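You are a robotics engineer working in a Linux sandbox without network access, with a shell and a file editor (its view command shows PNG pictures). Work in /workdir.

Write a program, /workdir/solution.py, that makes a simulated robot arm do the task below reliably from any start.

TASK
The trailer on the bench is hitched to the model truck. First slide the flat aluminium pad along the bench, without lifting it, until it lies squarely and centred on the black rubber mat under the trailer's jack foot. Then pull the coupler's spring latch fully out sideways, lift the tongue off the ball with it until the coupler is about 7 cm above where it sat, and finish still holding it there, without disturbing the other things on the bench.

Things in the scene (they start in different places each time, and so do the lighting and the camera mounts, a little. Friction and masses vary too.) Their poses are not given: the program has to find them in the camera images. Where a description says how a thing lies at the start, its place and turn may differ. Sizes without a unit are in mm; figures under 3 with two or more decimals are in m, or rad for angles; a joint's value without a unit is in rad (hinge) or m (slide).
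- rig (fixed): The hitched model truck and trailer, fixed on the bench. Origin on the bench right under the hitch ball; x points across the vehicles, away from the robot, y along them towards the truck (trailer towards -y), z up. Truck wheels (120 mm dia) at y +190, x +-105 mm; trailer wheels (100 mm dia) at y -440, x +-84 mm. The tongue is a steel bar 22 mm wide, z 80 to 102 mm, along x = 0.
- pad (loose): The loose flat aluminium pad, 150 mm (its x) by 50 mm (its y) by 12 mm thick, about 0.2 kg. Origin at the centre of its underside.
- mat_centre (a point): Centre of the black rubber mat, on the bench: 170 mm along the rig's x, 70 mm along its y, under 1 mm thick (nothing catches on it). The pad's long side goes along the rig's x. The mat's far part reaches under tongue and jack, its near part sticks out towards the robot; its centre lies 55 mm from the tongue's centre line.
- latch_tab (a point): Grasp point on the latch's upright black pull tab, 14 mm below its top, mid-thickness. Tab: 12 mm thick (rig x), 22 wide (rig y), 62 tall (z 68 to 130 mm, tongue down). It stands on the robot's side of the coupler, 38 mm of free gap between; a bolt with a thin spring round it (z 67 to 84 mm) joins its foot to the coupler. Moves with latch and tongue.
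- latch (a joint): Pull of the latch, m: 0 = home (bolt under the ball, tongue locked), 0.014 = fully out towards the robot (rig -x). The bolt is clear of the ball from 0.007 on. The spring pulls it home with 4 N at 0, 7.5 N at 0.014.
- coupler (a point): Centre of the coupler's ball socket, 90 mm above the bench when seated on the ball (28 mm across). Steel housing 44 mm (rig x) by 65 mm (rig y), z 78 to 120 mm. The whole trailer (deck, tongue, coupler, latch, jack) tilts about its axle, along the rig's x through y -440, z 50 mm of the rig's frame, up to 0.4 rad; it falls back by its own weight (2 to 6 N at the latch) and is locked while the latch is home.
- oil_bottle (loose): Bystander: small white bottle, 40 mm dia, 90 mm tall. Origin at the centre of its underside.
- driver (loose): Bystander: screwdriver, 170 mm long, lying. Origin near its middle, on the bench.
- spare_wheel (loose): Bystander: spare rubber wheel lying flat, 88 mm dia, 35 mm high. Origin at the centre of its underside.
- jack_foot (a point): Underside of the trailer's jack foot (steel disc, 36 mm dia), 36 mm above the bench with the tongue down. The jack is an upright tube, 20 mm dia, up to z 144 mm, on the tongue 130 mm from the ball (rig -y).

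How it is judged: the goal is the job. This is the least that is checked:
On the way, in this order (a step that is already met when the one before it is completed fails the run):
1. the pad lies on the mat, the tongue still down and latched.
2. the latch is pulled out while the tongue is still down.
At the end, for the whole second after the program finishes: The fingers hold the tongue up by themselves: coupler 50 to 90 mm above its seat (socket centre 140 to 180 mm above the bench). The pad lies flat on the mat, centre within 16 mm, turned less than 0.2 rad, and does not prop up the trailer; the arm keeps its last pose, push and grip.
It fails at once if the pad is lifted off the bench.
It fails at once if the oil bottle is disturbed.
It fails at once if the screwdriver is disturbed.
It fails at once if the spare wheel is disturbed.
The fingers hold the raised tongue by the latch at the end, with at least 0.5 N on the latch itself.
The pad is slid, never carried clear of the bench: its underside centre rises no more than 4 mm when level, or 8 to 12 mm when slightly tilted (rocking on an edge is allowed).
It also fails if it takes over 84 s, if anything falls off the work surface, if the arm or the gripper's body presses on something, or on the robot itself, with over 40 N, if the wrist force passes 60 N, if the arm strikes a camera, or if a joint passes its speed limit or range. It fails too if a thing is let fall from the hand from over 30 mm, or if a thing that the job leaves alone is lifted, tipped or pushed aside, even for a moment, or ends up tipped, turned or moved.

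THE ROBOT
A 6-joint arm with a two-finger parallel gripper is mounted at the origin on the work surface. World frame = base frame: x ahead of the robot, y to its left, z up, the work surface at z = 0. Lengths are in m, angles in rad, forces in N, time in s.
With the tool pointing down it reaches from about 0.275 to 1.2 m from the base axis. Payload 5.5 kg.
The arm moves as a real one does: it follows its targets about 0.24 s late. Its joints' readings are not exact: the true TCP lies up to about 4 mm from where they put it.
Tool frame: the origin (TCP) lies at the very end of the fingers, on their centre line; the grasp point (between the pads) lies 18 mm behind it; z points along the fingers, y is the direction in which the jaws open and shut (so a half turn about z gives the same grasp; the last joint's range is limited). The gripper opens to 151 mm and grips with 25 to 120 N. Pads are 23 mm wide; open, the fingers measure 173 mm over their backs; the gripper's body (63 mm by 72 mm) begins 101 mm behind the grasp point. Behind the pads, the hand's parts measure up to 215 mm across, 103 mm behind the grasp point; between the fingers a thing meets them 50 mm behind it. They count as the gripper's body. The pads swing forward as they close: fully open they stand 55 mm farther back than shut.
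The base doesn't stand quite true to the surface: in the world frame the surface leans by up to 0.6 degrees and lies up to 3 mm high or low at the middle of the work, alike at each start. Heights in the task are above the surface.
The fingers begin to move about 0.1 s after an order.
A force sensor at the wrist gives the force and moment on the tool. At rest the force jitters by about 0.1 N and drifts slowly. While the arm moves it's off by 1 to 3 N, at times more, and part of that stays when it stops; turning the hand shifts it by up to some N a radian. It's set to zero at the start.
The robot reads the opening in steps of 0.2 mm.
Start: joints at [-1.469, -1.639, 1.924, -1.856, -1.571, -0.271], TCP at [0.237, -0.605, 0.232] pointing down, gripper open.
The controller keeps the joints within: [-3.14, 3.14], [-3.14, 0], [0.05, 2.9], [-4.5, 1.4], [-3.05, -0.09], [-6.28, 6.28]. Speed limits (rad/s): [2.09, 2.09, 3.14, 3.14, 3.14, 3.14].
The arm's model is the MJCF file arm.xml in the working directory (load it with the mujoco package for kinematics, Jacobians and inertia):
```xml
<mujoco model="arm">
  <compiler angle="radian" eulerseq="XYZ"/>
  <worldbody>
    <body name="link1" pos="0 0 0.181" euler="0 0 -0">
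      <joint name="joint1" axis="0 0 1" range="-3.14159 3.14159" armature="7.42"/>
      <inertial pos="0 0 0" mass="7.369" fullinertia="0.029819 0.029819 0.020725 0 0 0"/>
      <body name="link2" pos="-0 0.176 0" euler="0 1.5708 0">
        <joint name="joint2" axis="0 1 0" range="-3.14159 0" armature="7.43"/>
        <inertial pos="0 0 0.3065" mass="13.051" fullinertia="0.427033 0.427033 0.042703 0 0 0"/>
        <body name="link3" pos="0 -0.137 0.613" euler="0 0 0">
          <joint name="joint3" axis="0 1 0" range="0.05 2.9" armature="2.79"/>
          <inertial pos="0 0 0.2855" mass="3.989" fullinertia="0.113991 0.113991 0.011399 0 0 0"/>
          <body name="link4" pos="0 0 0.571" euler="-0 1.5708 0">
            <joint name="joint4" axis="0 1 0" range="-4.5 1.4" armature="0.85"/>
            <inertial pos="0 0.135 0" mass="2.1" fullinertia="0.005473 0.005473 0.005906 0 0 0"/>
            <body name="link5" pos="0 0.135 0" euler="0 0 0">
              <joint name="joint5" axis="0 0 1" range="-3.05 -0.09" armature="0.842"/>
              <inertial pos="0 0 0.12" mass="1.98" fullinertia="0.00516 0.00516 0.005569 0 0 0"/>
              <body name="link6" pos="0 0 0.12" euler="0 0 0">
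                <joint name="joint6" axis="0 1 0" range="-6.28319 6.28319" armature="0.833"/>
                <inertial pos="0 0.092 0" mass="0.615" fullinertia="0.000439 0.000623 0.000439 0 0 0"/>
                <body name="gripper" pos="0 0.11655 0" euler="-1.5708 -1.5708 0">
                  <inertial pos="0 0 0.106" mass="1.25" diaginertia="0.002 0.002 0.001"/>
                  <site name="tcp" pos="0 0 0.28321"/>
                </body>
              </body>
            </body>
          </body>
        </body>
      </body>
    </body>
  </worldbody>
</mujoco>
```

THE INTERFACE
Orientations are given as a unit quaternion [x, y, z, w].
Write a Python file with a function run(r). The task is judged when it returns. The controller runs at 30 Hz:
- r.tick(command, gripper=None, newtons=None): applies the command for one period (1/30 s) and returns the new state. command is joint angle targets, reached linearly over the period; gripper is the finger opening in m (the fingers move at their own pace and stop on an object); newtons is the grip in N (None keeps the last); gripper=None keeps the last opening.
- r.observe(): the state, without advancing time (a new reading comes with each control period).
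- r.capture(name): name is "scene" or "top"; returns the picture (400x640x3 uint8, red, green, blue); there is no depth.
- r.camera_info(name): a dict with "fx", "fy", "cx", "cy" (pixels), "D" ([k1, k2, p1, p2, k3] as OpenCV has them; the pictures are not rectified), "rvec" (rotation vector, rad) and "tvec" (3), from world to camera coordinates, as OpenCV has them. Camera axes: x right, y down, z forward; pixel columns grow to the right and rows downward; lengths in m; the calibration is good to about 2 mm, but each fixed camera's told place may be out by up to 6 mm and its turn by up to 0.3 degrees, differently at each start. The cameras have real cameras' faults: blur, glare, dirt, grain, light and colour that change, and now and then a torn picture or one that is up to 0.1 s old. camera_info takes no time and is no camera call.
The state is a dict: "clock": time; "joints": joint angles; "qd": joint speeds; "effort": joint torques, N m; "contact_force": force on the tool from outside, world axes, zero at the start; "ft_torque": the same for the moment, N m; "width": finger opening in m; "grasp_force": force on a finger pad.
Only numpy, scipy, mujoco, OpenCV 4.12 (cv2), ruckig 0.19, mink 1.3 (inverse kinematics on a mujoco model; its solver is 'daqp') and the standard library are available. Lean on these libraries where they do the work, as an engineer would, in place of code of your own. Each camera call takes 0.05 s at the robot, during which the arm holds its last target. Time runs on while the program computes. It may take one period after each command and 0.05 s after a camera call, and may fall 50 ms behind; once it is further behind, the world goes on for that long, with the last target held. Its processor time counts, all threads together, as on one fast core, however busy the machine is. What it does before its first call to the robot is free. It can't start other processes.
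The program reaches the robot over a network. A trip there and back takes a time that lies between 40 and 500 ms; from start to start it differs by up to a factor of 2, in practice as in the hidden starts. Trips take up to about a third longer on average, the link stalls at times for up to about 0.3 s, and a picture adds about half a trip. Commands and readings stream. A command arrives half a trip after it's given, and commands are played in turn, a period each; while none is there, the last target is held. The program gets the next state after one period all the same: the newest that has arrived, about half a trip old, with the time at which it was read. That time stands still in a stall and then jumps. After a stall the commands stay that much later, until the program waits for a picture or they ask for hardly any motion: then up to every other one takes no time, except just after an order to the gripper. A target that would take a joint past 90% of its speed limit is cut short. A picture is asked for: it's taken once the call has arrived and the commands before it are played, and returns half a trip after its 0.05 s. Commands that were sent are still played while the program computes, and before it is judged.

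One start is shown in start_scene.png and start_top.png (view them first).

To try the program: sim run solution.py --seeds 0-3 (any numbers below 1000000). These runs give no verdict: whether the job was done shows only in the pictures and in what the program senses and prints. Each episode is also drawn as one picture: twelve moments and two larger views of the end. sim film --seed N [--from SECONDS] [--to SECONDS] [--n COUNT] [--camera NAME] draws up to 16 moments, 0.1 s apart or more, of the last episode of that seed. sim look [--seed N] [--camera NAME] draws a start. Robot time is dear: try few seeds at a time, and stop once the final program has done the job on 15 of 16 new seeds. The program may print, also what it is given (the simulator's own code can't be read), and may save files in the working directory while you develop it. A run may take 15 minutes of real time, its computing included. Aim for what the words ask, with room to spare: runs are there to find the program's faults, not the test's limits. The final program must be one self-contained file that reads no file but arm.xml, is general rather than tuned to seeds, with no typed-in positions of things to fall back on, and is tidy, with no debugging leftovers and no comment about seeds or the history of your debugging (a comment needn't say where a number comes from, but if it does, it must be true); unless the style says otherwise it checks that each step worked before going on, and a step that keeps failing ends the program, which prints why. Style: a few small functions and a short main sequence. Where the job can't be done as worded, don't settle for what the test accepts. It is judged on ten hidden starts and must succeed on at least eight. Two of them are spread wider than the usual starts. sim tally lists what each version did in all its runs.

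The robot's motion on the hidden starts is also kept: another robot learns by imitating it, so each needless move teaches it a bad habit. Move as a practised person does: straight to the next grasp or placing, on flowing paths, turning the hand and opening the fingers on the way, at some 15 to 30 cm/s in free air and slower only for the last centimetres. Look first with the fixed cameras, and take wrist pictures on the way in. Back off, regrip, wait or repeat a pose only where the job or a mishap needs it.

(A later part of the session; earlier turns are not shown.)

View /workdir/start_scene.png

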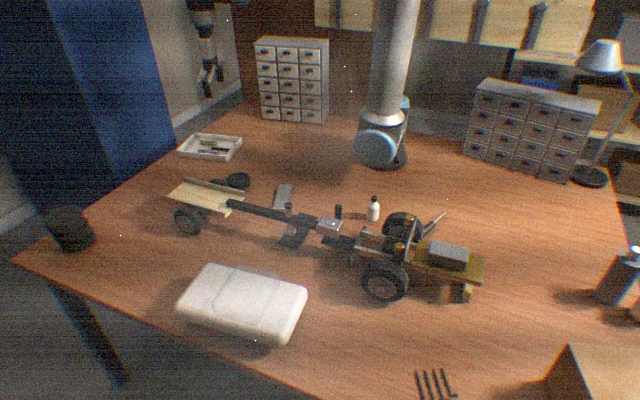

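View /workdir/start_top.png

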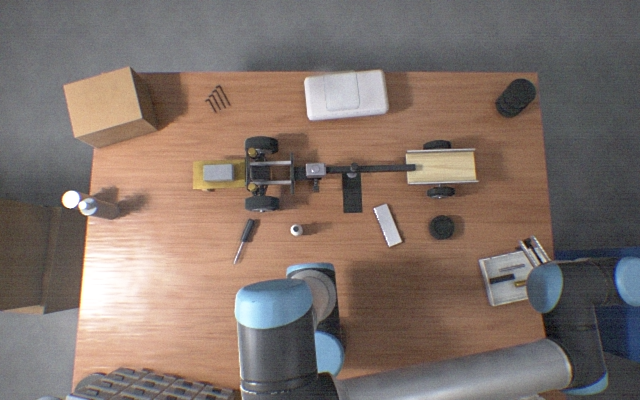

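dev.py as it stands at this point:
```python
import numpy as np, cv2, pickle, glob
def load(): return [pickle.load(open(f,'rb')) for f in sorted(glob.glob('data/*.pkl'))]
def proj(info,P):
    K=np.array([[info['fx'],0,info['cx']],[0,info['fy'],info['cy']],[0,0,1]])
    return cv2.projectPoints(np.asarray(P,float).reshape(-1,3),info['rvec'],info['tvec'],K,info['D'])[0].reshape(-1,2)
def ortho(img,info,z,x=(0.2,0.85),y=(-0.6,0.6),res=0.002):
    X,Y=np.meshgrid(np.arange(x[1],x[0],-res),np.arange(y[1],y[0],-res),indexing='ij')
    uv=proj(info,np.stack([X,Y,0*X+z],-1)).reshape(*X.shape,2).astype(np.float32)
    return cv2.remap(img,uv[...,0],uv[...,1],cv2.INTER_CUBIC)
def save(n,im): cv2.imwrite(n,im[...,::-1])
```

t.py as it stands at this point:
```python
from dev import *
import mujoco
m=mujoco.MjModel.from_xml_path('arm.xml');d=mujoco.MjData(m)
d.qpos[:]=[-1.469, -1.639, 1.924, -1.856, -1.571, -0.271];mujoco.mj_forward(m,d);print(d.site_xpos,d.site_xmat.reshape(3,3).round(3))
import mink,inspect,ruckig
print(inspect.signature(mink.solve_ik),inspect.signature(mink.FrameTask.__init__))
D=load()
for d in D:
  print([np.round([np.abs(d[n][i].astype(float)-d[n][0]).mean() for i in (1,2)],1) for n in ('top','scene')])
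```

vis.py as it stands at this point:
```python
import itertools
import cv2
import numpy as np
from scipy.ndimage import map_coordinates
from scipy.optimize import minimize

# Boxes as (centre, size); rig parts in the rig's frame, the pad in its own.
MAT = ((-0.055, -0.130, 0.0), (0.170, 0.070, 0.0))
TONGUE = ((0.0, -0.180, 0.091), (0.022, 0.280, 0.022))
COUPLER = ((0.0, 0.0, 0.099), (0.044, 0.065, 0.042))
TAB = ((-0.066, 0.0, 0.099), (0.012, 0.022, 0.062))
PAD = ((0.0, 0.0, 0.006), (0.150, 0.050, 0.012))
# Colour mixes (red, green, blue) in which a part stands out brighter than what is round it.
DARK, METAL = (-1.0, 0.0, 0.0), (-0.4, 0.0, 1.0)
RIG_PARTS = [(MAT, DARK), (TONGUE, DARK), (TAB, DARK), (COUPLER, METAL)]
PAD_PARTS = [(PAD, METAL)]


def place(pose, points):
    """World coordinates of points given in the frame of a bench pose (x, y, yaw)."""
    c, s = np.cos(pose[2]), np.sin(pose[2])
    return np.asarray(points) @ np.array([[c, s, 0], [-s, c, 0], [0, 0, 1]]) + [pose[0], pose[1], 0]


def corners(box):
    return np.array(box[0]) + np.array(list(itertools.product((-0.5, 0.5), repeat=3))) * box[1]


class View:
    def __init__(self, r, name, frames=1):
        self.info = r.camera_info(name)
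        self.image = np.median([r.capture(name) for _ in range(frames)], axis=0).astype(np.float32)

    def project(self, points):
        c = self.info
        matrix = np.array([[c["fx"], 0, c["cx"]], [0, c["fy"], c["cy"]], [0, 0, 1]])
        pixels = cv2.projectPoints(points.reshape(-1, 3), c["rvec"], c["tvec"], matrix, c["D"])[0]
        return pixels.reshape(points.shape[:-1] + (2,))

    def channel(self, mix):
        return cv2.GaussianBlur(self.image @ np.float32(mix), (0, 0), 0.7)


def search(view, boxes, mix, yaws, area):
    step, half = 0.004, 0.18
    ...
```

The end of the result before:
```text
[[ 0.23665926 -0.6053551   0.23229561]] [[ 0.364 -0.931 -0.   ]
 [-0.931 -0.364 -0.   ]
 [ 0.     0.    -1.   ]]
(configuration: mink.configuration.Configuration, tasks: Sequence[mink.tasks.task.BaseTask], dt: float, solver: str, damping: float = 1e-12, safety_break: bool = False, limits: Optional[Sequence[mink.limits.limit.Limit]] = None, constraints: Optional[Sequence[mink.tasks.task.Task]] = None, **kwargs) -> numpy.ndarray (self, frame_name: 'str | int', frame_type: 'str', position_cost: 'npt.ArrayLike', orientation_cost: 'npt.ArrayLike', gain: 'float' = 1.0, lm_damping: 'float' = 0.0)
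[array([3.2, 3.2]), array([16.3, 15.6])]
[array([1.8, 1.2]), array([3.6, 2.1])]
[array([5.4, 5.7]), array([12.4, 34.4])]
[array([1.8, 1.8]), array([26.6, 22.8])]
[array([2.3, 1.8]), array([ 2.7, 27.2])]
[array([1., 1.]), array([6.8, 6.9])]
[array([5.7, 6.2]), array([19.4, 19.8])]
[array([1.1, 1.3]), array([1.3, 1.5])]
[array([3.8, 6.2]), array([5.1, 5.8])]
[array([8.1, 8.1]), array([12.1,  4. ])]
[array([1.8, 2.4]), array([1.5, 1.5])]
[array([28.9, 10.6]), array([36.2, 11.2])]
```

```bash
cd /workdir; python - <<'E'
s=open('vis.py').read()
s=s[:s.index('def search')]+'''def search(view, parts, yaws):
    """Rough pose (x, y, yaw) of an object anywhere in the work area, by template matching."""
    step, reach = 0.004, 85
    grid = np.stack(np.meshgrid(np.arange(0.25, 0.95, step), np.arange(-0.55, 0.55, step), indexing="ij"), -1)
    scores = np.zeros((len(yaws),) + grid.shape[:2])
    for (centre, size), mix in parts:
        pixels = np.float32(view.project(np.insert(grid, 2, centre[2] + size[2] / 2, axis=2)))
        plan = cv2.remap(view.channel(mix), pixels, None, cv2.INTER_LINEAR)
        plan -= plan.mean()
        for score, yaw in zip(scores, yaws):
            outline = place((0, 0, yaw), corners((centre, size)))[:, 1::-1] / step + reach
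            inside = cv2.fillConvexPoly(np.zeros((2 * reach + 1,) * 2, np.float32),
                                        cv2.convexHull(np.int32(outline.round())), 1)
            window = cv2.dilate(inside, np.ones((7, 7)))
            window /= window.sum()
            kernel = window * (inside - (window * inside).sum())
            spread = cv2.filter2D(plan ** 2, -1, window) - cv2.filter2D(plan, -1, window) ** 2
            score += cv2.filter2D(plan, -1, kernel) / np.sqrt((spread + 9) * (kernel * inside).sum())
    k, i, j = np.unravel_index(scores.argmax(), scores.shape)
    return np.append(grid[i, j], yaws[k]), scores.max() / len(parts)


def outline(view, pose, box):
    """Points along a box's silhouette (object frame) and their outward normals in the picture."""
    points = corners(box)
    pixels = view.project(place(pose, points))
    hull = cv2.convexHull(np.float32(pixels), returnPoints=False).ravel()
    samples, normals = [], []
    for a, b in zip(hull, np.roll(hull, -1)):
        du, dv = pixels[b] - pixels[a]
        length = np.hypot(du, dv)
        for t in np.arange(0.75, length, 1.5) / max(length, 1e-6):
            samples.append(points[a] + t * (points[b] - points[a]))
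            normals.append((dv / length, -du / length))
    return np.array(samples), np.array(normals)


def refine(view, parts, pose, span=0.018):
    """The pose near the given one whose silhouettes lie best on the picture's edges, and the share that does."""
    for scale in (span, span / 4, span / 16):
        steps = np.linspace(-scale, scale, 11)
        shifts = np.array(list(itertools.product(steps, steps, 5 * steps)))
        edges = []
        for box, mix in parts:
            points, normals = outline(view, pose, box)
            pixels = view.project(place(pose, points))
            slopes = [(view.project(place(pose + d, points)) - pixels) / 1e-3 for d in 1e-3 * np.eye(3)]
            moved = pixels + np.tensordot(shifts, slopes, 1)
            image = view.channel(mix)
            inner, outer = (cv2.remap(image, np.float32(moved + side * normals), None, cv2.INTER_LINEAR)
                            for side in (-0.7, 0.7))
            edges.append(inner - outer)
        edges = np.hstack(edges)
        best = np.arcsinh(edges / 10).sum(axis=1).argmax()
        pose = pose + shifts[best]
    return pose, np.mean(edges[best] > 3)
'''
open('vis.py','w').write(s)
E
cat > t.py <<'E'
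from dev import *
from vis import *
import time
np.set_printoptions(precision=1,suppress=True,linewidth=200)
def V(info,im):
    v=View.__new__(View);v.info=info;v.image=np.float32(im);return v
def draw(v,items,c,f=4,w=(75,50)):
    im=cv2.resize(v.image.astype('u1'),None,fx=f,fy=f,interpolation=cv2.INTER_CUBIC)
    for parts,p in items:
        for b,_ in parts:
            for q in v.project(place(p,outline(v,p,b)[0])): cv2.circle(im,tuple(np.int32((q+.5)*f)),1,(0,255,0),-1)
    u,w_=np.int32(v.project(c)[0]*f); return im[w_-w[1]*f:w_+w[1]*f,u-w[0]*f:u+w[0]*f]
if __name__=='__main__':
  o=[]
  for d in load():
   for k in range(3):
    t0=time.process_time()
    T,S=V(d['top_info'],d['top'][k]),V(d['scene_info'],d['scene'][k])
    r0,a=search(T,[RIG_PARTS[i] for i in (0,1,3)],np.arange(-.48,.5,.08)); p0,b=search(T,PAD_PARTS,np.arange(-1.5,1.6,.15))
    rt,q1=refine(T,RIG_PARTS,r0);rs,q2=refine(S,RIG_PARTS,rt,.024);pt,q3=refine(T,PAD_PARTS,p0);ps,q4=refine(S,PAD_PARTS,pt+rs-rt)
    print(f'{a:.2f} {b:.2f}|{q1:.2f} {q2:.2f} {q3:.2f} {q4:.2f}',rt*1e3,(rt-r0)*1e3,(rs-rt)*1e3,pt*1e3,(ps-pt)*1e3,round(time.process_time()-t0,2))
   c=place(rt,[[-.1,-.13,.04]])
   o.append(np.hstack([draw(T,[(RIG_PARTS,rt),(PAD_PARTS,pt)],c,3),draw(S,[(RIG_PARTS,rs),(PAD_PARTS,ps)],c,3)]))
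  save('a.png',np.vstack([np.hstack(o[i:i+2]) for i in range(0,12,2)]))
E
python t.py
```

View /workdir/a.png

```text
0.68 0.89|0.86 0.86 1.00 0.98 [610.2  81.8 -77.7] [ 0.2 -0.2  2.3] [-13.8  -2.4  -4.5] [ 422.7 -126.    98.2] [-26.6  -6.   12.4] 0.87
0.68 0.89|0.85 0.85 1.00 0.98 [610.2  81.8 -77.7] [ 0.2 -0.2  2.3] [-13.8  -2.7  -3. ] [ 422.5 -126.    98.2] [-28.6  -6.3   8.3] 1.01
0.68 0.89|0.84 0.86 1.00 1.00 [610.2  81.8 -77.7] [ 0.2 -0.2  2.3] [-14.4  -2.7  -1.5] [ 422.5 -126.    98.2] [-26.1  -5.6   8.6] 1.04
0.64 0.89|0.73 0.80 1.00 0.96 [688.   80.5  74.4] [ 2.   2.5 -5.6] [17.1 -8.1 -3. ] [ 528.7 -201.5    3.4] [  2.5 -10.1  37.5] 0.96
0.64 0.89|0.74 0.79 1.00 0.97 [688.   80.5  74.4] [ 2.   2.5 -5.6] [17.7 -7.8 -4.5] [ 528.7 -201.5    3.4] [  2.4 -10.   29.3] 1.04
0.64 0.89|0.74 0.79 1.00 0.96 [688.   80.5  74.4] [ 2.   2.5 -5.6] [17.1 -8.1 -3. ] [ 528.7 -201.5    3.4] [  2.5 -10.1  37.5] 1.06
0.75 0.89|0.88 0.81 1.00 1.00 [674.7  79.1 -65.4] [ 0.7  1.1 14.6] [-3.6  6.   3. ] [ 484.3 -149.6 -421.9] [-9.7  6.5  8.6] 1.01
0.75 0.89|0.88 0.81 1.00 1.00 [674.7  79.1 -65.4] [ 0.7  1.1 14.6] [-2.7  6.3  0. ] [ 484.2 -149.5 -426.4] [-9.4  6.5 14.6] 1.09
0.75 0.89|0.89 0.82 1.00 1.00 [674.5  79.1 -65.4] [ 0.5  1.1 14.6] [-3.9  6.9  6. ] [ 484.3 -149.6 -424.1] [-9.1  6.9  6. ] 1.03
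0.73 0.88|0.90 0.85 1.00 1.00 [621.6 112.9  11.3] [ 3.6 -1.1 11.3] [3.  4.2 1.5] [ 437.1 -158.  -267.4] [-4.4  2.4 24. ] 1.01
0.73 0.88|0.88 0.84 1.00 1.00 [620.5 112.7  14.6] [ 2.5 -1.4 14.6] [ 4.5  4.8 -3. ] [ 437.1 -158.  -267.4] [-4.   2.6 19.5] 1.05
0.74 0.88|0.90 0.84 1.00 1.00 [621.6 112.9  11.3] [ 3.6 -1.1 11.3] [3.  4.2 1.5] [ 437.1 -158.  -267.4] [-4.   2.4 17.3] 1.06
0.75 0.90|0.89 0.79 1.00 1.00 [615.1  59.8 -74.4] [1.1 1.8 5.6] [ 0.3  0.  10.5] [ 421.8 -199.8 -337.1] [-10.5  -5.6  37.5] 1.01
0.75 0.90|0.89 0.80 1.00 1.00 [615.1  59.8 -74.4] [1.1 1.8 5.6] [ 0.3  0.  10.5] [ 421.8 -199.8 -337.1] [-10.5  -5.6  37.5] 0.99
0.75 0.90|0.89 0.82 1.00 1.00 [615.1  59.8 -74.4] [1.1 1.8 5.6] [ 1.5 -0.9  3. ] [ 421.8 -199.8 -337.1] [-10.   -5.2  33.4] 0.99
0.72 0.88|0.86 0.77 1.00 1.00 [634.2 198.1 -35. ] [-3.8  4.  45. ] [ 2.1 -3.3  3. ] [ 436.4  -67.6 -399.4] [-7.6 -8.9 16.5] 0.93
0.72 0.88|0.86 0.76 1.00 1.00 [634.2 198.1 -35. ] [-3.8  4.  45. ] [ 0.3 -2.7 10.5] [ 436.4  -67.6 -399.4] [-7.4 -9.  18.4] 1.07
0.72 0.88|0.86 0.79 1.00 1.00 [634.2 198.1 -35. ] [-3.8  4.  45. ] [ 1.8 -3.   3. ] [ 436.4  -67.6 -399.4] [-7.6 -8.8 12. ] 1.06
0.77 0.91|0.93 0.86 1.00 1.00 [684.5  98.2 -13.5] [  6.5   0.2 -13.5] [7.2 1.8 0. ] [ 515.4 -148.9 -156.8] [-1.8  2.  -2.3] 1.03
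0.77 0.91|0.92 0.84 1.00 1.00 [684.3  98.5 -13.5] [  6.3   0.4 -13.5] [ 7.5  1.5 -1.5] [ 515.4 -148.9 -156.8] [-2.6  1.5  5.3] 1.06
0.77 0.91|0.93 0.85 1.00 1.00 [684.5  98.2 -13.5] [  6.5   0.2 -13.5] [7.2 1.8 0. ] [ 515.4 -148.9 -156.8] [-2.7  1.6  2.3] 1.06
0.72 0.91|0.91 0.80 1.00 0.92 [581.2   2.4 -39.4] [  3.2  -3.6 -39.4] [-2.4  4.2 -6. ] [ 390.  -215.6  215.2] [-11.9   1.3   7.5] 0.98
0.72 0.91|0.91 0.81 1.00 0.93 [581.2   2.4 -39.4] [  3.2  -3.6 -39.4] [-1.8  4.5 -7.5] [ 390.  -215.6  215.2] [-14.6   0.5   7.1] 0.93
0.72 0.91|0.91 0.80 1.00 0.92 [581.2   2.4 -39.4] [  3.2  -3.6 -39.4] [-2.4  4.2 -6. ] [ 390.  -215.6  215.2] [-11.9   1.3   7.5] 0.93
0.72 0.88|0.90 0.88 1.00 0.97 [626.1   8.7  47.4] [  4.1  -1.3 -32.6] [ 7.5  3.3 -1.5] [ 470.  -270.7  -59.6] [ 5.   2.2 25.5] 0.94
0.72 0.88|0.90 0.88 1.00 0.97 [626.1   8.7  47.4] [  4.1  -1.3 -32.6] [ 7.5  3.3 -1.5] [ 470.  -270.7  -59.6] [ 5.   2.2 25.5] 1.05
0.72 0.87|0.90 0.88 1.00 0.97 [626.1   8.7  47.4] [  4.1  -1.3 -32.6] [ 7.5  3.3 -1.5] [ 470.  -270.7  -59.6] [ 5.   2.2 25.5] 1.04
0.71 0.88|0.95 0.79 1.00 0.95 [613.2   0.9  40.6] [  7.2  -1.1 -39.4] [-5.1  3.9  1.5] [ 450.  -229.4  375.4] [-1.   5.7 12.8] 1.0
0.71 0.88|0.96 0.79 1.00 0.95 [613.1   0.7  39.4] [-0.9  2.7 39.4] [-4.8  4.2  1.5] [ 450.  -229.4  375.4] [-1.   5.5 11.6] 0.97
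0.71 0.88|0.94 0.79 1.00 0.95 [613.1   1.2  42.8] [-0.9  3.2 42.8] [-4.8  3.6 -1.5] [ 450.  -229.4  375.4] [-1.2  5.6 10.9] 0.96
0.73 0.90|0.91 0.80 1.00 1.00 [656.4  43.8 -60.9] [-1.6  1.8 19.1] [4.5 6.9 6. ] [ 461.3 -240.2  216.4] [-2.9  2.4 12.8] 0.98
0.73 0.90|0.91 0.79 1.00 1.00 [656.2  44.  -59.7] [-1.8  2.  20.3] [4.8 6.6 3. ] [ 461.3 -240.2  216.4] [-3.5  2.1 13.1] 1.02
0.73 0.90|0.92 0.79 1.00 1.00 [656.2  44.  -59.7] [-1.8  2.  20.3] [5.1 6.6 1.5] [ 461.3 -240.2  216.4] [-2.6  2.3 13.9] 0.93
0.73 0.90|0.88 0.84 1.00 0.97 [655.1  24.2 -71. ] [ 1.1 -1.8  9. ] [ 6.6 -3.9  1.5] [ 454.2 -182.2 -372. ] [-4.6 -7.1 25.1] 0.91
0.77 0.90|0.91 0.85 1.00 0.99 [655.1  24.4 -72.1] [ 1.1 -1.6  7.9] [ 6.  -4.2  6. ] [ 454.5 -182.4 -375.4] [-5.5 -6.2 17.2] 0.93
0.73 0.89|0.89 0.84 1.00 0.97 [655.1  24.2 -71. ] [ 1.1 -1.8  9. ] [ 6.6 -3.9  1.5] [ 454.2 -182.2 -372. ] [-4.9 -6.8 21.7] 0.96
```

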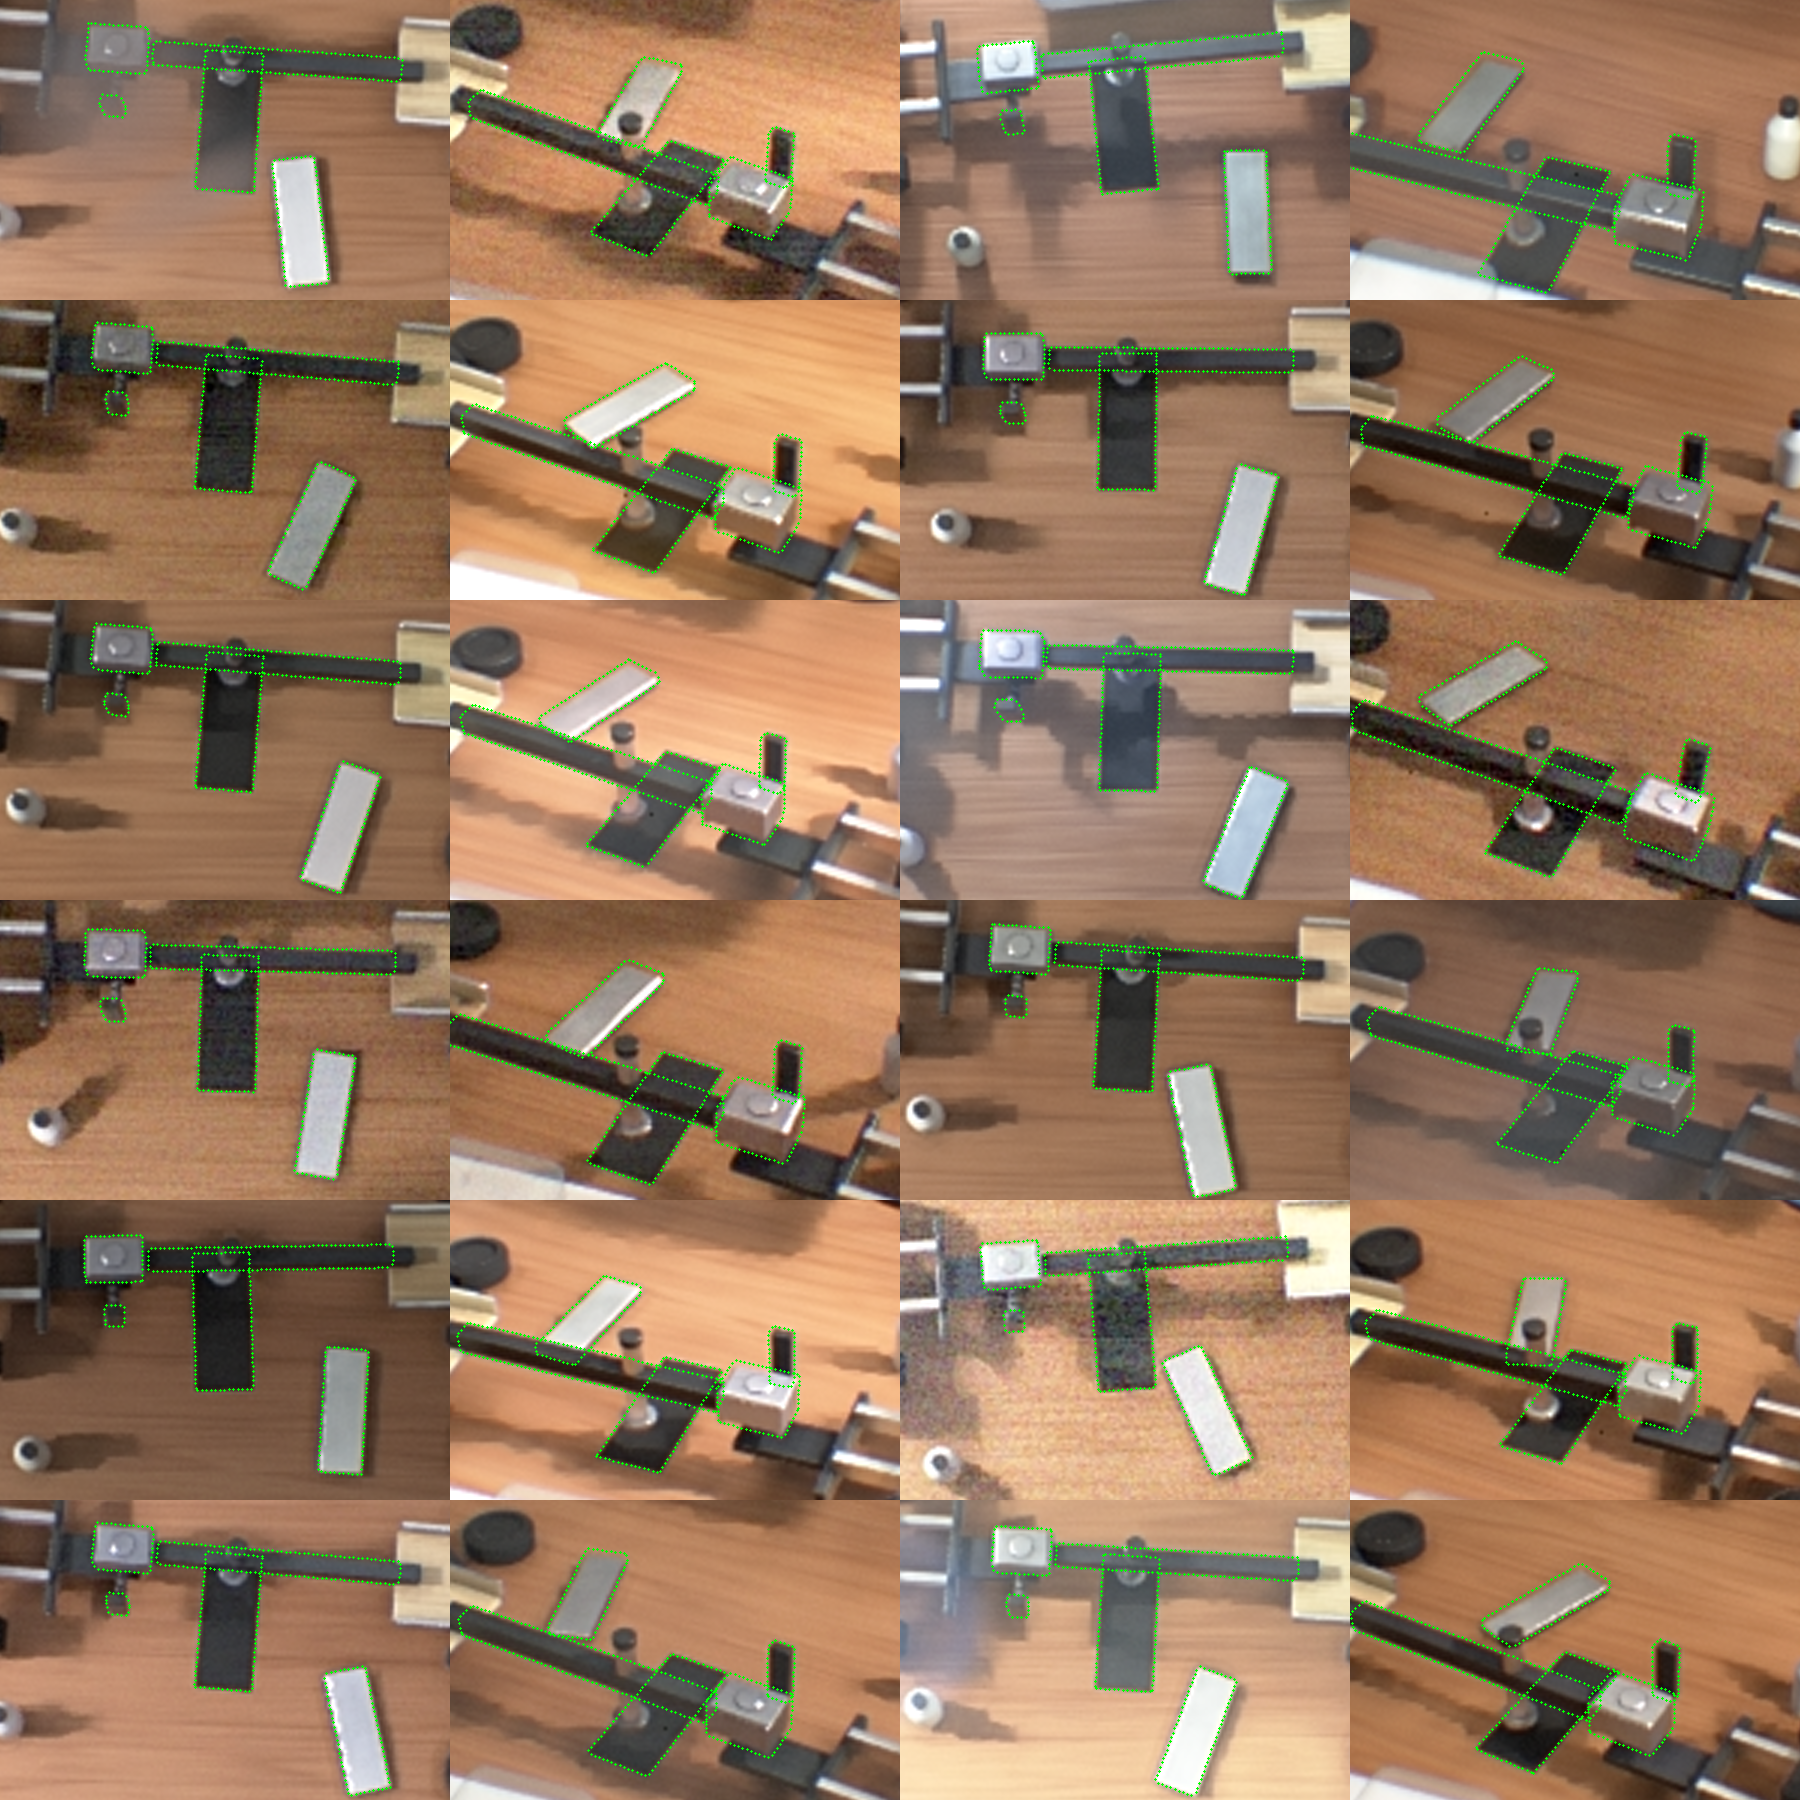

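```bash
cd /workdir; cat > t2.py <<'E'
from t import *
R=[]
for d in load():
    row=[]
    T,S=V(d['top_info'],np.median(d['top'],0)),V(d['scene_info'],np.median(d['scene'],0))
    r0,a=search(T,[RIG_PARTS[i] for i in (0,1,3)],np.arange(-.48,.5,.08))
    for v in (T,S):
        r0=refine(v,RIG_PARTS,r0,.024)[0]
        for p in RIG_PARTS:
            q=refine(v,[p],r0,.006)[0]; row.append((place(q,p[0][0])-place(r0,p[0][0]))[:2]*1e3)
    R.append(row)
print(np.median(R,0).T,np.std(R,0).T,sep='\n')
E
python t2.py
cat > mot.py <<'E'
import mink, mujoco, ruckig, numpy as np
from scipy.spatial.transform import Rotation
DT=1/30
class Arm:
    def __init__(self, r):
        self.r = r
        model = mujoco.MjModel.from_xml_path("arm.xml")
        self.goal, self.read = mink.Configuration(model), mink.Configuration(model)
        self.task = mink.FrameTask("tcp", "site", 1.0, 1.0)
        self.state = r.observe()
        self.goal.update(self.state["joints"])
        tool = self.goal.get_transform_frame_to_world("tcp", "site")
        jaws = tool.rotation().as_matrix()[:, 1]
        self.pose = np.append(tool.translation(), [np.arctan2(-jaws[1], -jaws[0]), 0.0])
    def position(self):
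        self.read.update(self.state["joints"])
        return self.read.get_transform_frame_to_world("tcp", "site").translation()
    def step(self, pose, **grip):
        self.pose = np.array(pose)
        turn = Rotation.from_euler("ZX", pose[3:]).as_matrix() @ [[0, -1, 0], [-1, 0, 0], [0, 0, -1]]
        self.task.set_target(mink.SE3.from_rotation_and_translation(mink.SO3.from_matrix(turn), self.pose[:3]))
        for _ in range(2):
            self.goal.integrate_inplace(mink.solve_ik(self.goal, [self.task], DT, "daqp", limits=[]), DT)
        self.state = self.r.tick(self.goal.q, **grip)
    def move(self,p,T,**g):
        a=self.pose.copy()
        for t in np.linspace(0,1,int(T*30)+1)[1:]:
            self.step(a+(np.array(p)-a)*(10*t**3-15*t**4+6*t**5),**g); g={}
E
cat > rec.py <<'E'
import pickle,time,numpy as np
class Rec:
    def __init__(s,r): s.r=r; s.log=[]; s.pics=[]; s.info={n:r.camera_info(n) for n in ('top','scene')}; s.notes=[]
    def tick(s,q,gripper=None,newtons=None):
        st=s.r.tick(q,gripper=gripper,newtons=newtons); s.log.append(dict(st,cmd=np.array(q),grip=gripper)); return st
    def observe(s): return s.r.observe()
    def camera_info(s,n): return s.r.camera_info(n)
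    def capture(s,n):
        im=s.r.capture(n); s.pics.append((n,im,s.r.observe(),len(s.log))); return im
    def save(s): 
        fn=f'logs/{time.time():.3f}.pkl'; print(fn); pickle.dump(dict(log=s.log,pics=s.pics,info=s.info),open(fn,'wb'))
E
mkdir -p logs; cat > exp.py <<'E'
import sys; sys.path.insert(0,'/workdir')
from vis import *
from mot import *
from rec import Rec
def run(r):
    r=Rec(r)
    try: go(r)
    finally: r.save()
def go(r):
    T,S=View(r,'top'),View(r,'scene')
    r0,a=search(T,[RIG_PARTS[i] for i in (0,1,3)],np.arange(-.48,.5,.08)); p0,b=search(T,PAD_PARTS,np.arange(-1.5,1.6,.15))
    rt,q1=refine(T,RIG_PARTS,r0);rs,q2=refine(S,RIG_PARTS,rt,.024);pt,q3=refine(T,PAD_PARTS,p0)
    off=(rs-rt)*[.4,.5,0]; rig=rt+off; pad=pt+off
    A=Arm(r); pic=lambda:[r.capture(n) for n in('top','scene')]
    g=place(pad,[-.04,0,0]); 
    A.move([*g[:2],.08,pad[2]+np.pi/2,0],2.2,gripper=.08,newtons=30)
    A.move([*g[:2],.003,pad[2]+np.pi/2,0],1.2); A.move(A.pose,.7)
    f0=A.state['contact_force'][2]
    while A.state['contact_force'][2]-f0<4 and A.pose[2]>-.025: A.step(A.pose-[0,0,.004/30,0,0])
    z=A.position()[2]; print('touch',z,A.pose[2],A.state['width']); A.move(A.pose,.6)
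    A.move([*g[:2],z+.0105,*A.pose[3:]],.5)
    A.move(A.pose,1.2,gripper=0.03); pic(); print(A.state['width'],A.state['contact_force'])
    g=place(rig,[-.095,-.13,0])
    A.move([*g[:2],A.pose[2],rig[2]+np.pi/2,0],2);A.move(A.pose,.6); pic()
    f0=A.state['contact_force'][2]; z0=A.pose[2]
    while A.state['contact_force'][2]-f0<6 and A.pose[2]>z0-.005: A.step(A.pose-[0,0,.003/30,0,0])
    A.move(A.pose,.6);A.move(A.pose,.7,gripper=.07)
    A.move(A.pose+[-.01,0,.16,0,0],1.3)
    g=place(rig,[-.068,0,0])
    A.move([*g[:2],.145,rig[2],0],1.6,gripper=.04);A.move(A.pose,.6);pic()
E
sim run exp.py --seeds 3
```

```text
[[ 1.1  0.1 -1.   0.2 -0.5 -0.6 -3.1  2.5]
 [-0.2  5.3 -2.5 -0.8  0.4 -6.4  0.3 -1.4]]
[[1.  1.  1.8 1.7 1.  0.6 3.5 2.2]
 [0.3 3.7 2.8 0.9 0.7 2.8 1.1 1.7]]
seed 3: stopped at 9.61 s: the force at the wrist passed 60 N (9.61 s, 0.71 s of it while the program computed)
  peaks (forces smoothed over 0.04 s; joint_speed as a share of its limit): {'wrist_N': 60.89, 'joint_speed': 0.3}
  printed:
    touch -0.011218851035265265 -0.013133333333333302 0.07998
    logs/1799224374.347.pkl
seed 3 drawn, picture: /workdir/pics/film_13_3.png
1 run
```

```bash
cd /workdir; cat > lg.py <<'E'
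import pickle,glob,sys,mujoco,numpy as np
np.set_printoptions(precision=1,suppress=True,linewidth=200)
m=mujoco.MjModel.from_xml_path('arm.xml');d=mujoco.MjData(m)
def fk(q): d.qpos[:]=q;mujoco.mj_kinematics(m,d);return d.site_xpos[0].copy()
def L(k=-1): return pickle.load(open(sorted(glob.glob('logs/*'))[k],'rb'))
if __name__=='__main__':
  k,a,b,n=map(float,sys.argv[1:])
  for s in [s for s in L(int(k))['log'] if a<s['clock']<b][::int(n)]: print(f"{s['clock']:.2f}",fk(s['cmd'])*1e3,fk(s['joints'])*1e3,s['contact_force'],s['ft_torque'].round(2).tolist(),f"{s['width']*1e3:.1f} {s['grasp_force']:.1f}")
E
python lg.py -1 0 8 5; python lg.py -1 8 10 1
```

View /workdir/pics/film_13_3.png

```text
1.22 [ 236.7 -605.4  232. ] [ 236.7 -605.4  232. ] [-0.1 -0.   0. ] [0.0, 0.0, 0.0] 150.7 0.0
1.38 [ 237.8 -602.4  231. ] [ 236.7 -605.4  232. ] [ 0. -0. -0.] [0.0, -0.01, 0.0] 150.7 0.0
1.55 [ 242.5 -589.   226.6] [ 236.9 -605.1  231.9] [ 0.  -0.6 -0. ] [-0.03, 0.01, 0.0] 139.7 0.0
1.72 [ 252.3 -561.4  217.5] [ 238.  -601.9  230.9] [-0.1 -0.9  0.4] [-0.09, 0.04, -0.01] 114.4 0.0
1.88 [ 267.4 -518.9  203.4] [ 241.6 -591.7  227.5] [ 0.1 -1.4 -1.4] [-0.13, 0.05, 0.01] 83.2 0.0
2.05 [ 286.8 -464.1  185.3] [ 250.4 -567.9  219.8] [-1.7 -1.  -0.2] [-0.16, 0.06, -0.01] 80.0 0.0
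2.21 [ 309.  -401.4  164.6] [ 263.2 -533.3  208.6] [-0.5 -1.1 -0.2] [-0.15, 0.06, -0.0] 80.0 0.0
2.38 [ 332.  -336.4  143.1] [ 282.3 -482.   192. ] [-1.4  0.1  1.3] [-0.1, 0.03, -0.01] 80.0 0.0
2.55 [ 353.8 -274.8  122.8] [ 304.  -423.8  172.9] [-1.9 -0.8  0.3] [-0.05, 0.02, 0.0] 80.0 0.0
2.71 [ 372.5 -222.2  105.4] [ 325.8 -364.6  153.2] [-0.1 -0.  -1.3] [0.02, 0.0, -0.02] 80.0 0.0
2.88 [ 386.5 -182.6   92.3] [ 348.8 -300.5  131.7] [-0.8 -0.  -1.2] [0.08, -0.03, -0.02] 80.0 0.0
3.05 [ 395.3 -157.9   84.2] [ 367.6 -246.2  113.4] [-1.2 -0.2 -0.7] [0.13, -0.03, -0.01] 80.0 0.0
3.21 [ 399.1 -147.1   80.6] [ 381.4 -204.6   99.5] [-1.   0.1 -0.6] [0.15, -0.06, -0.01] 80.0 0.0
3.38 [ 399.7 -145.3   80. ] [ 391.5 -172.7   88.9] [-1.6  0.4 -1. ] [0.16, -0.03, -0.0] 80.0 0.0
3.55 [ 399.7 -145.3   78.3] [ 396.6 -155.8   83.4] [-1.6  1.6 -0.3] [0.12, -0.02, -0.0] 80.0 0.0
3.72 [ 399.7 -145.3   69.6] [ 398.7 -148.8   81. ] [-1.2  0.2 -0.4] [0.05, 0.01, -0.01] 80.0 0.0
3.88 [ 399.7 -145.3   53.3] [ 399.5 -146.5   78.4] [-1.2  0.5 -0.1] [0.03, 0.01, 0.0] 80.0 0.0
4.05 [ 399.7 -145.3   33.5] [ 399.8 -145.8   71.1] [-1.4 -0.1  0.4] [0.01, 0.0, -0.0] 80.0 0.0
4.22 [ 399.7 -145.3   16.1] [ 400.  -145.7   57.7] [0.  0.2 0.1] [0.01, 0.01, -0.01] 80.0 0.0
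4.38 [ 399.7 -145.3    5.7] [ 400.  -145.6   40.3] [-1.6 -0.4 -0.3] [-0.0, 0.01, -0.01] 80.0 0.0
4.55 [ 399.7 -145.3    3. ] [ 400.  -145.6   23.6] [-1.1  0.8 -0.5] [0.0, 0.01, -0.0] 80.0 0.0
4.72 [ 399.7 -145.3    3. ] [ 399.8 -145.4   11.7] [-1.2  0.7 -0.9] [0.0, 0.02, -0.01] 80.0 0.0
4.88 [ 399.7 -145.3    3. ] [ 399.7 -145.3    6.1] [-1.1  0.8 -0.7] [0.01, 0.01, 0.0] 80.0 0.0
5.05 [ 399.7 -145.3    3. ] [ 399.7 -145.3    3.9] [-1.1  0.1 -0.8] [0.01, 0.01, -0.0] 80.0 0.0
5.22 [ 399.7 -145.3    3. ] [ 399.7 -145.3    3.3] [-1.2  0.2 -0.7] [0.01, 0.0, -0.01] 80.0 0.0
5.38 [ 399.7 -145.3    2.6] [ 399.7 -145.3    3.1] [-0.9  0.2 -0.6] [0.0, 0.01, -0.0] 80.0 0.0
5.55 [ 399.7 -145.3    1.9] [ 399.7 -145.3    3. ] [-0.9  0.1 -0.7] [0.0, 0.02, 0.01] 80.0 0.0
5.72 [ 399.7 -145.3    1.3] [ 399.7 -145.3    2.7] [-0.9  0.3 -0.3] [0.0, 0.01, -0.01] 80.0 0.0
5.88 [ 399.7 -145.3    0.6] [ 399.7 -145.3    2.1] [-0.9  0.5 -0.6] [0.01, 0.02, -0.01] 80.0 0.0
6.05 [ 399.7 -145.3   -0.1] [ 399.7 -145.3    1.5] [-1.   0.3 -0.3] [0.01, 0.01, -0.01] 80.0 0.0
6.22 [ 399.7 -145.3   -0.7] [ 399.7 -145.3    0.9] [-1.2  0.3 -0.2] [0.01, 0.0, -0.0] 80.0 0.0
6.38 [ 399.7 -145.3   -1.4] [ 399.7 -145.3    0.2] [-0.8  0.4 -0.3] [0.0, 0.01, -0.0] 80.0 0.0
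6.54 [ 399.7 -145.3   -2.1] [ 399.7 -145.3   -0.4] [-1.1  0.4 -0.1] [0.01, 0.01, -0.01] 80.0 0.0
6.72 [ 399.7 -145.3   -2.7] [ 399.7 -145.3   -1.1] [-1.1  0.5 -0. ] [0.01, 0.0, -0.0] 80.0 0.0
6.88 [ 399.7 -145.3   -3.4] [ 399.7 -145.3   -1.8] [-1.2  0.3 -0.2] [0.01, 0.01, 0.01] 80.0 0.0
7.05 [ 399.7 -145.3   -4.1] [ 399.7 -145.3   -2.5] [-1.2  0.3  0. ] [0.0, 0.01, 0.0] 80.0 0.0
7.22 [ 399.7 -145.3   -4.7] [ 399.7 -145.3   -3.1] [-1.1 -0.  -0.4] [-0.0, 0.0, -0.0] 80.0 0.0
7.32 [ 399.7 -145.3   -5.4] [ 399.7 -145.3   -3.5] [-1.4  0.1 -0.3] [-0.0, 0.01, -0.02] 80.0 0.0
7.54 [ 399.7 -145.3   -6.1] [ 399.7 -145.3   -4.4] [-1.2  0.  -0.4] [0.0, 0.02, -0.0] 80.0 0.0
7.72 [ 399.7 -145.3   -6.7] [ 399.7 -145.3   -4.9] [-1.3 -0.2 -0.3] [0.0, 0.01, -0.0] 80.0 0.0
7.88 [ 399.7 -145.3   -7.4] [ 399.7 -145.3   -5.5] [-1.1 -0.  -0.1] [-0.0, 0.0, -0.01] 80.0 0.0
8.02 [ 399.7 -145.3   -7.9] [ 399.7 -145.3   -6.1] [-1.2  0.1 -0.2] [0.0, 0.01, 0.01] 80.0 0.0
8.04 [ 399.7 -145.3   -8.1] [ 399.7 -145.3   -6.1] [-1.1  0.2 -0.2] [0.0, 0.01, -0.01] 80.0 0.0
8.08 [ 399.7 -145.3   -8.2] [ 399.7 -145.3   -6.3] [-1.  -0.1 -0.4] [-0.0, 0.01, -0.0] 80.0 0.0
8.11 [ 399.7 -145.3   -8.3] [ 399.7 -145.3   -6.4] [-1.  -0.  -0.1] [0.0, 0.02, 0.0] 80.0 0.0
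8.14 [ 399.7 -145.3   -8.5] [ 399.7 -145.3   -6.5] [-1.3  0.1 -0.2] [-0.0, 0.02, -0.01] 80.0 0.0
8.18 [ 399.7 -145.3   -8.6] [ 399.7 -145.3   -6.7] [-1.1 -0.3 -0.4] [0.0, 0.01, -0.01] 80.0 0.0
8.21 [ 399.7 -145.3   -8.7] [ 399.7 -145.3   -6.8] [-1.4 -0.2 -0.7] [-0.02, 0.02, -0.01] 80.0 0.0
8.25 [ 399.7 -145.3   -8.9] [ 399.7 -145.3   -7. ] [-1.2  0.1 -0.6] [-0.0, 0.01, -0.01] 80.0 0.0
8.28 [ 399.7 -145.3   -9. ] [ 399.7 -145.3   -7.1] [-1.4  0.2 -0.4] [-0.01, 0.02, -0.0] 80.0 0.0
8.32 [ 399.7 -145.3   -9.1] [ 399.7 -145.3   -7.2] [-1.2 -0.2 -0.4] [0.0, 0.02, -0.01] 80.0 0.0
8.35 [ 399.7 -145.3   -9.3] [ 399.7 -145.3   -7.4] [-1.  -0.1 -0.4] [0.0, 0.01, -0.01] 80.0 0.0
8.38 [ 399.7 -145.3   -9.4] [ 399.7 -145.3   -7.5] [-1.2 -0.2 -0.2] [0.0, 0.01, -0.01] 80.0 0.0
8.42 [ 399.7 -145.3   -9.5] [ 399.7 -145.3   -7.6] [-1.2 -0.2 -0.6] [-0.0, 0.01, -0.01] 80.0 0.0
8.45 [ 399.7 -145.3   -9.7] [ 399.7 -145.3   -7.8] [-1.2 -0.1 -0.5] [-0.01, 0.02, 0.0] 80.0 0.0
8.48 [ 399.7 -145.3   -9.8] [ 399.7 -145.3   -7.9] [-1.1 -0.  -0.5] [0.01, 0.01, -0.0] 80.0 0.0
8.52 [ 399.7 -145.3   -9.9] [ 399.7 -145.3   -8. ] [-1.   0.  -0.5] [0.01, 0.01, -0.0] 80.0 0.0
8.54 [ 399.7 -145.3  -10.1] [ 399.7 -145.3   -8.1] [-1.2 -0.1 -0.6] [-0.01, 0.02, -0.01] 80.0 0.0
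8.58 [ 399.7 -145.3  -10.2] [ 399.7 -145.3   -8.3] [-1.1  0.1 -0.7] [-0.0, 0.01, -0.0] 80.0 0.0
8.62 [ 399.7 -145.3  -10.3] [ 399.7 -145.3   -8.4] [-1.3  0.3 -0.7] [0.01, 0.01, -0.0] 80.0 0.0
8.65 [ 399.7 -145.3  -10.5] [ 399.7 -145.3   -8.6] [-1.   0.2 -0.5] [0.01, 0.01, 0.0] 80.0 0.0
8.68 [ 399.7 -145.3  -10.6] [ 399.7 -145.3   -8.7] [-1.1  0.3 -0.6] [0.0, 0.0, 0.0] 80.0 0.0
8.72 [ 399.7 -145.3  -10.7] [ 399.7 -145.3   -8.8] [-1.4  0.3 -0.6] [-0.0, 0.01, -0.0] 80.0 0.0
8.75 [ 399.7 -145.3  -10.9] [ 399.7 -145.3   -9. ] [-1.2  0.3 -0.6] [0.01, 0.01, -0.0] 80.0 0.0
8.78 [ 399.7 -145.3  -11. ] [ 399.7 -145.3   -9.1] [-1.3  0.4 -0.5] [0.01, 0.02, 0.01] 80.0 0.0
8.82 [ 399.7 -145.3  -11.1] [ 399.7 -145.3   -9.2] [-1.1  0.2 -0.8] [0.02, 0.01, 0.01] 80.0 0.0
8.84 [ 399.7 -145.3  -11.3] [ 399.7 -145.3   -9.3] [-1.4  0.3 -0.7] [0.0, 0.01, 0.0] 80.0 0.0
8.88 [ 399.7 -145.3  -11.4] [ 399.7 -145.3   -9.5] [-1.3  0.1 -0.7] [-0.0, 0.01, -0.0] 80.0 0.0
8.92 [ 399.7 -145.3  -11.5] [ 399.7 -145.3   -9.6] [-1.2  0.2 -0.6] [0.01, 0.01, -0.0] 80.0 0.0
8.95 [ 399.7 -145.3  -11.7] [ 399.7 -145.3   -9.8] [-1.2  0.3 -0.5] [0.01, 0.01, -0.0] 80.0 0.0
8.98 [ 399.7 -145.3  -11.8] [ 399.7 -145.3   -9.9] [-0.8  0.2 -0.6] [0.0, 0.02, 0.0] 80.0 0.0
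9.02 [ 399.7 -145.3  -11.9] [ 399.7 -145.3  -10. ] [-1.   0.3 -0.6] [0.01, 0.02, -0.01] 80.0 0.0
9.04 [ 399.7 -145.3  -12.1] [ 399.7 -145.3  -10.1] [-1.1  0.5 -0.5] [0.02, 0.01, 0.0] 80.0 0.0
9.08 [ 399.7 -145.3  -12.2] [ 399.7 -145.3  -10.3] [-1.   0.6 -0.6] [0.01, 0.01, -0.0] 80.0 0.0
9.11 [ 399.7 -145.3  -12.3] [ 399.7 -145.3  -10.4] [-1.1  0.5 -0.6] [0.0, 0.01, -0.02] 80.0 0.0
9.15 [ 399.7 -145.3  -12.5] [ 399.7 -145.3  -10.6] [-1.1  0.2 -0.4] [0.0, 0.02, -0.0] 80.0 0.0
9.18 [ 399.7 -145.3  -12.6] [ 399.7 -145.3  -10.7] [-1.2  0.3 -0.4] [0.0, 0.01, -0.0] 80.0 0.0
9.22 [ 399.7 -145.3  -12.7] [ 399.7 -145.3  -10.8] [-1.4  0.4 -0.5] [0.01, 0.01, -0.0] 80.0 0.0
9.24 [ 399.7 -145.3  -12.9] [ 399.7 -145.3  -10.9] [-1.4  0.2 -0.4] [-0.0, 0.01, 0.0] 80.0 0.0
9.28 [ 399.7 -145.3  -13. ] [ 399.7 -145.3  -11.1] [-1.3  0.2 -0.4] [0.01, 0.02, -0.01] 80.0 0.0
9.32 [ 399.7 -145.3  -13.1] [ 399.7 -145.3  -11.2] [-2.5  1.   3.6] [0.19, 0.52, -0.07] 80.0 2.1
9.35 [ 399.7 -145.3  -13.1] [ 399.7 -145.4  -11.3] [-5.3  4.  10.3] [0.99, 1.67, -0.22] 80.0 5.3
9.38 [ 399.7 -145.3  -13.1] [ 399.8 -145.5  -11.3] [-7.4  6.3 16. ] [1.67, 2.63, -0.34] 80.0 8.3
9.42 [ 399.7 -145.3  -13.1] [ 399.8 -145.5  -11.4] [-9.7  8.5 21.7] [2.29, 3.53, -0.45] 80.0 11.1
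9.43 [ 399.7 -145.3  -13.1] [ 399.8 -145.5  -11.4] [-10.7   9.6  24.5] [2.61, 4.0, -0.51] 80.0 12.4
9.48 [ 399.7 -145.3  -13.1] [ 399.8 -145.6  -11.5] [-14.3  13.   33.8] [3.71, 5.5, -0.66] 80.0 17.0
9.52 [ 399.7 -145.3  -13.1] [ 399.8 -145.6  -11.5] [-17.   15.7  40.7] [4.62, 6.64, -0.7] 80.0 20.5
```

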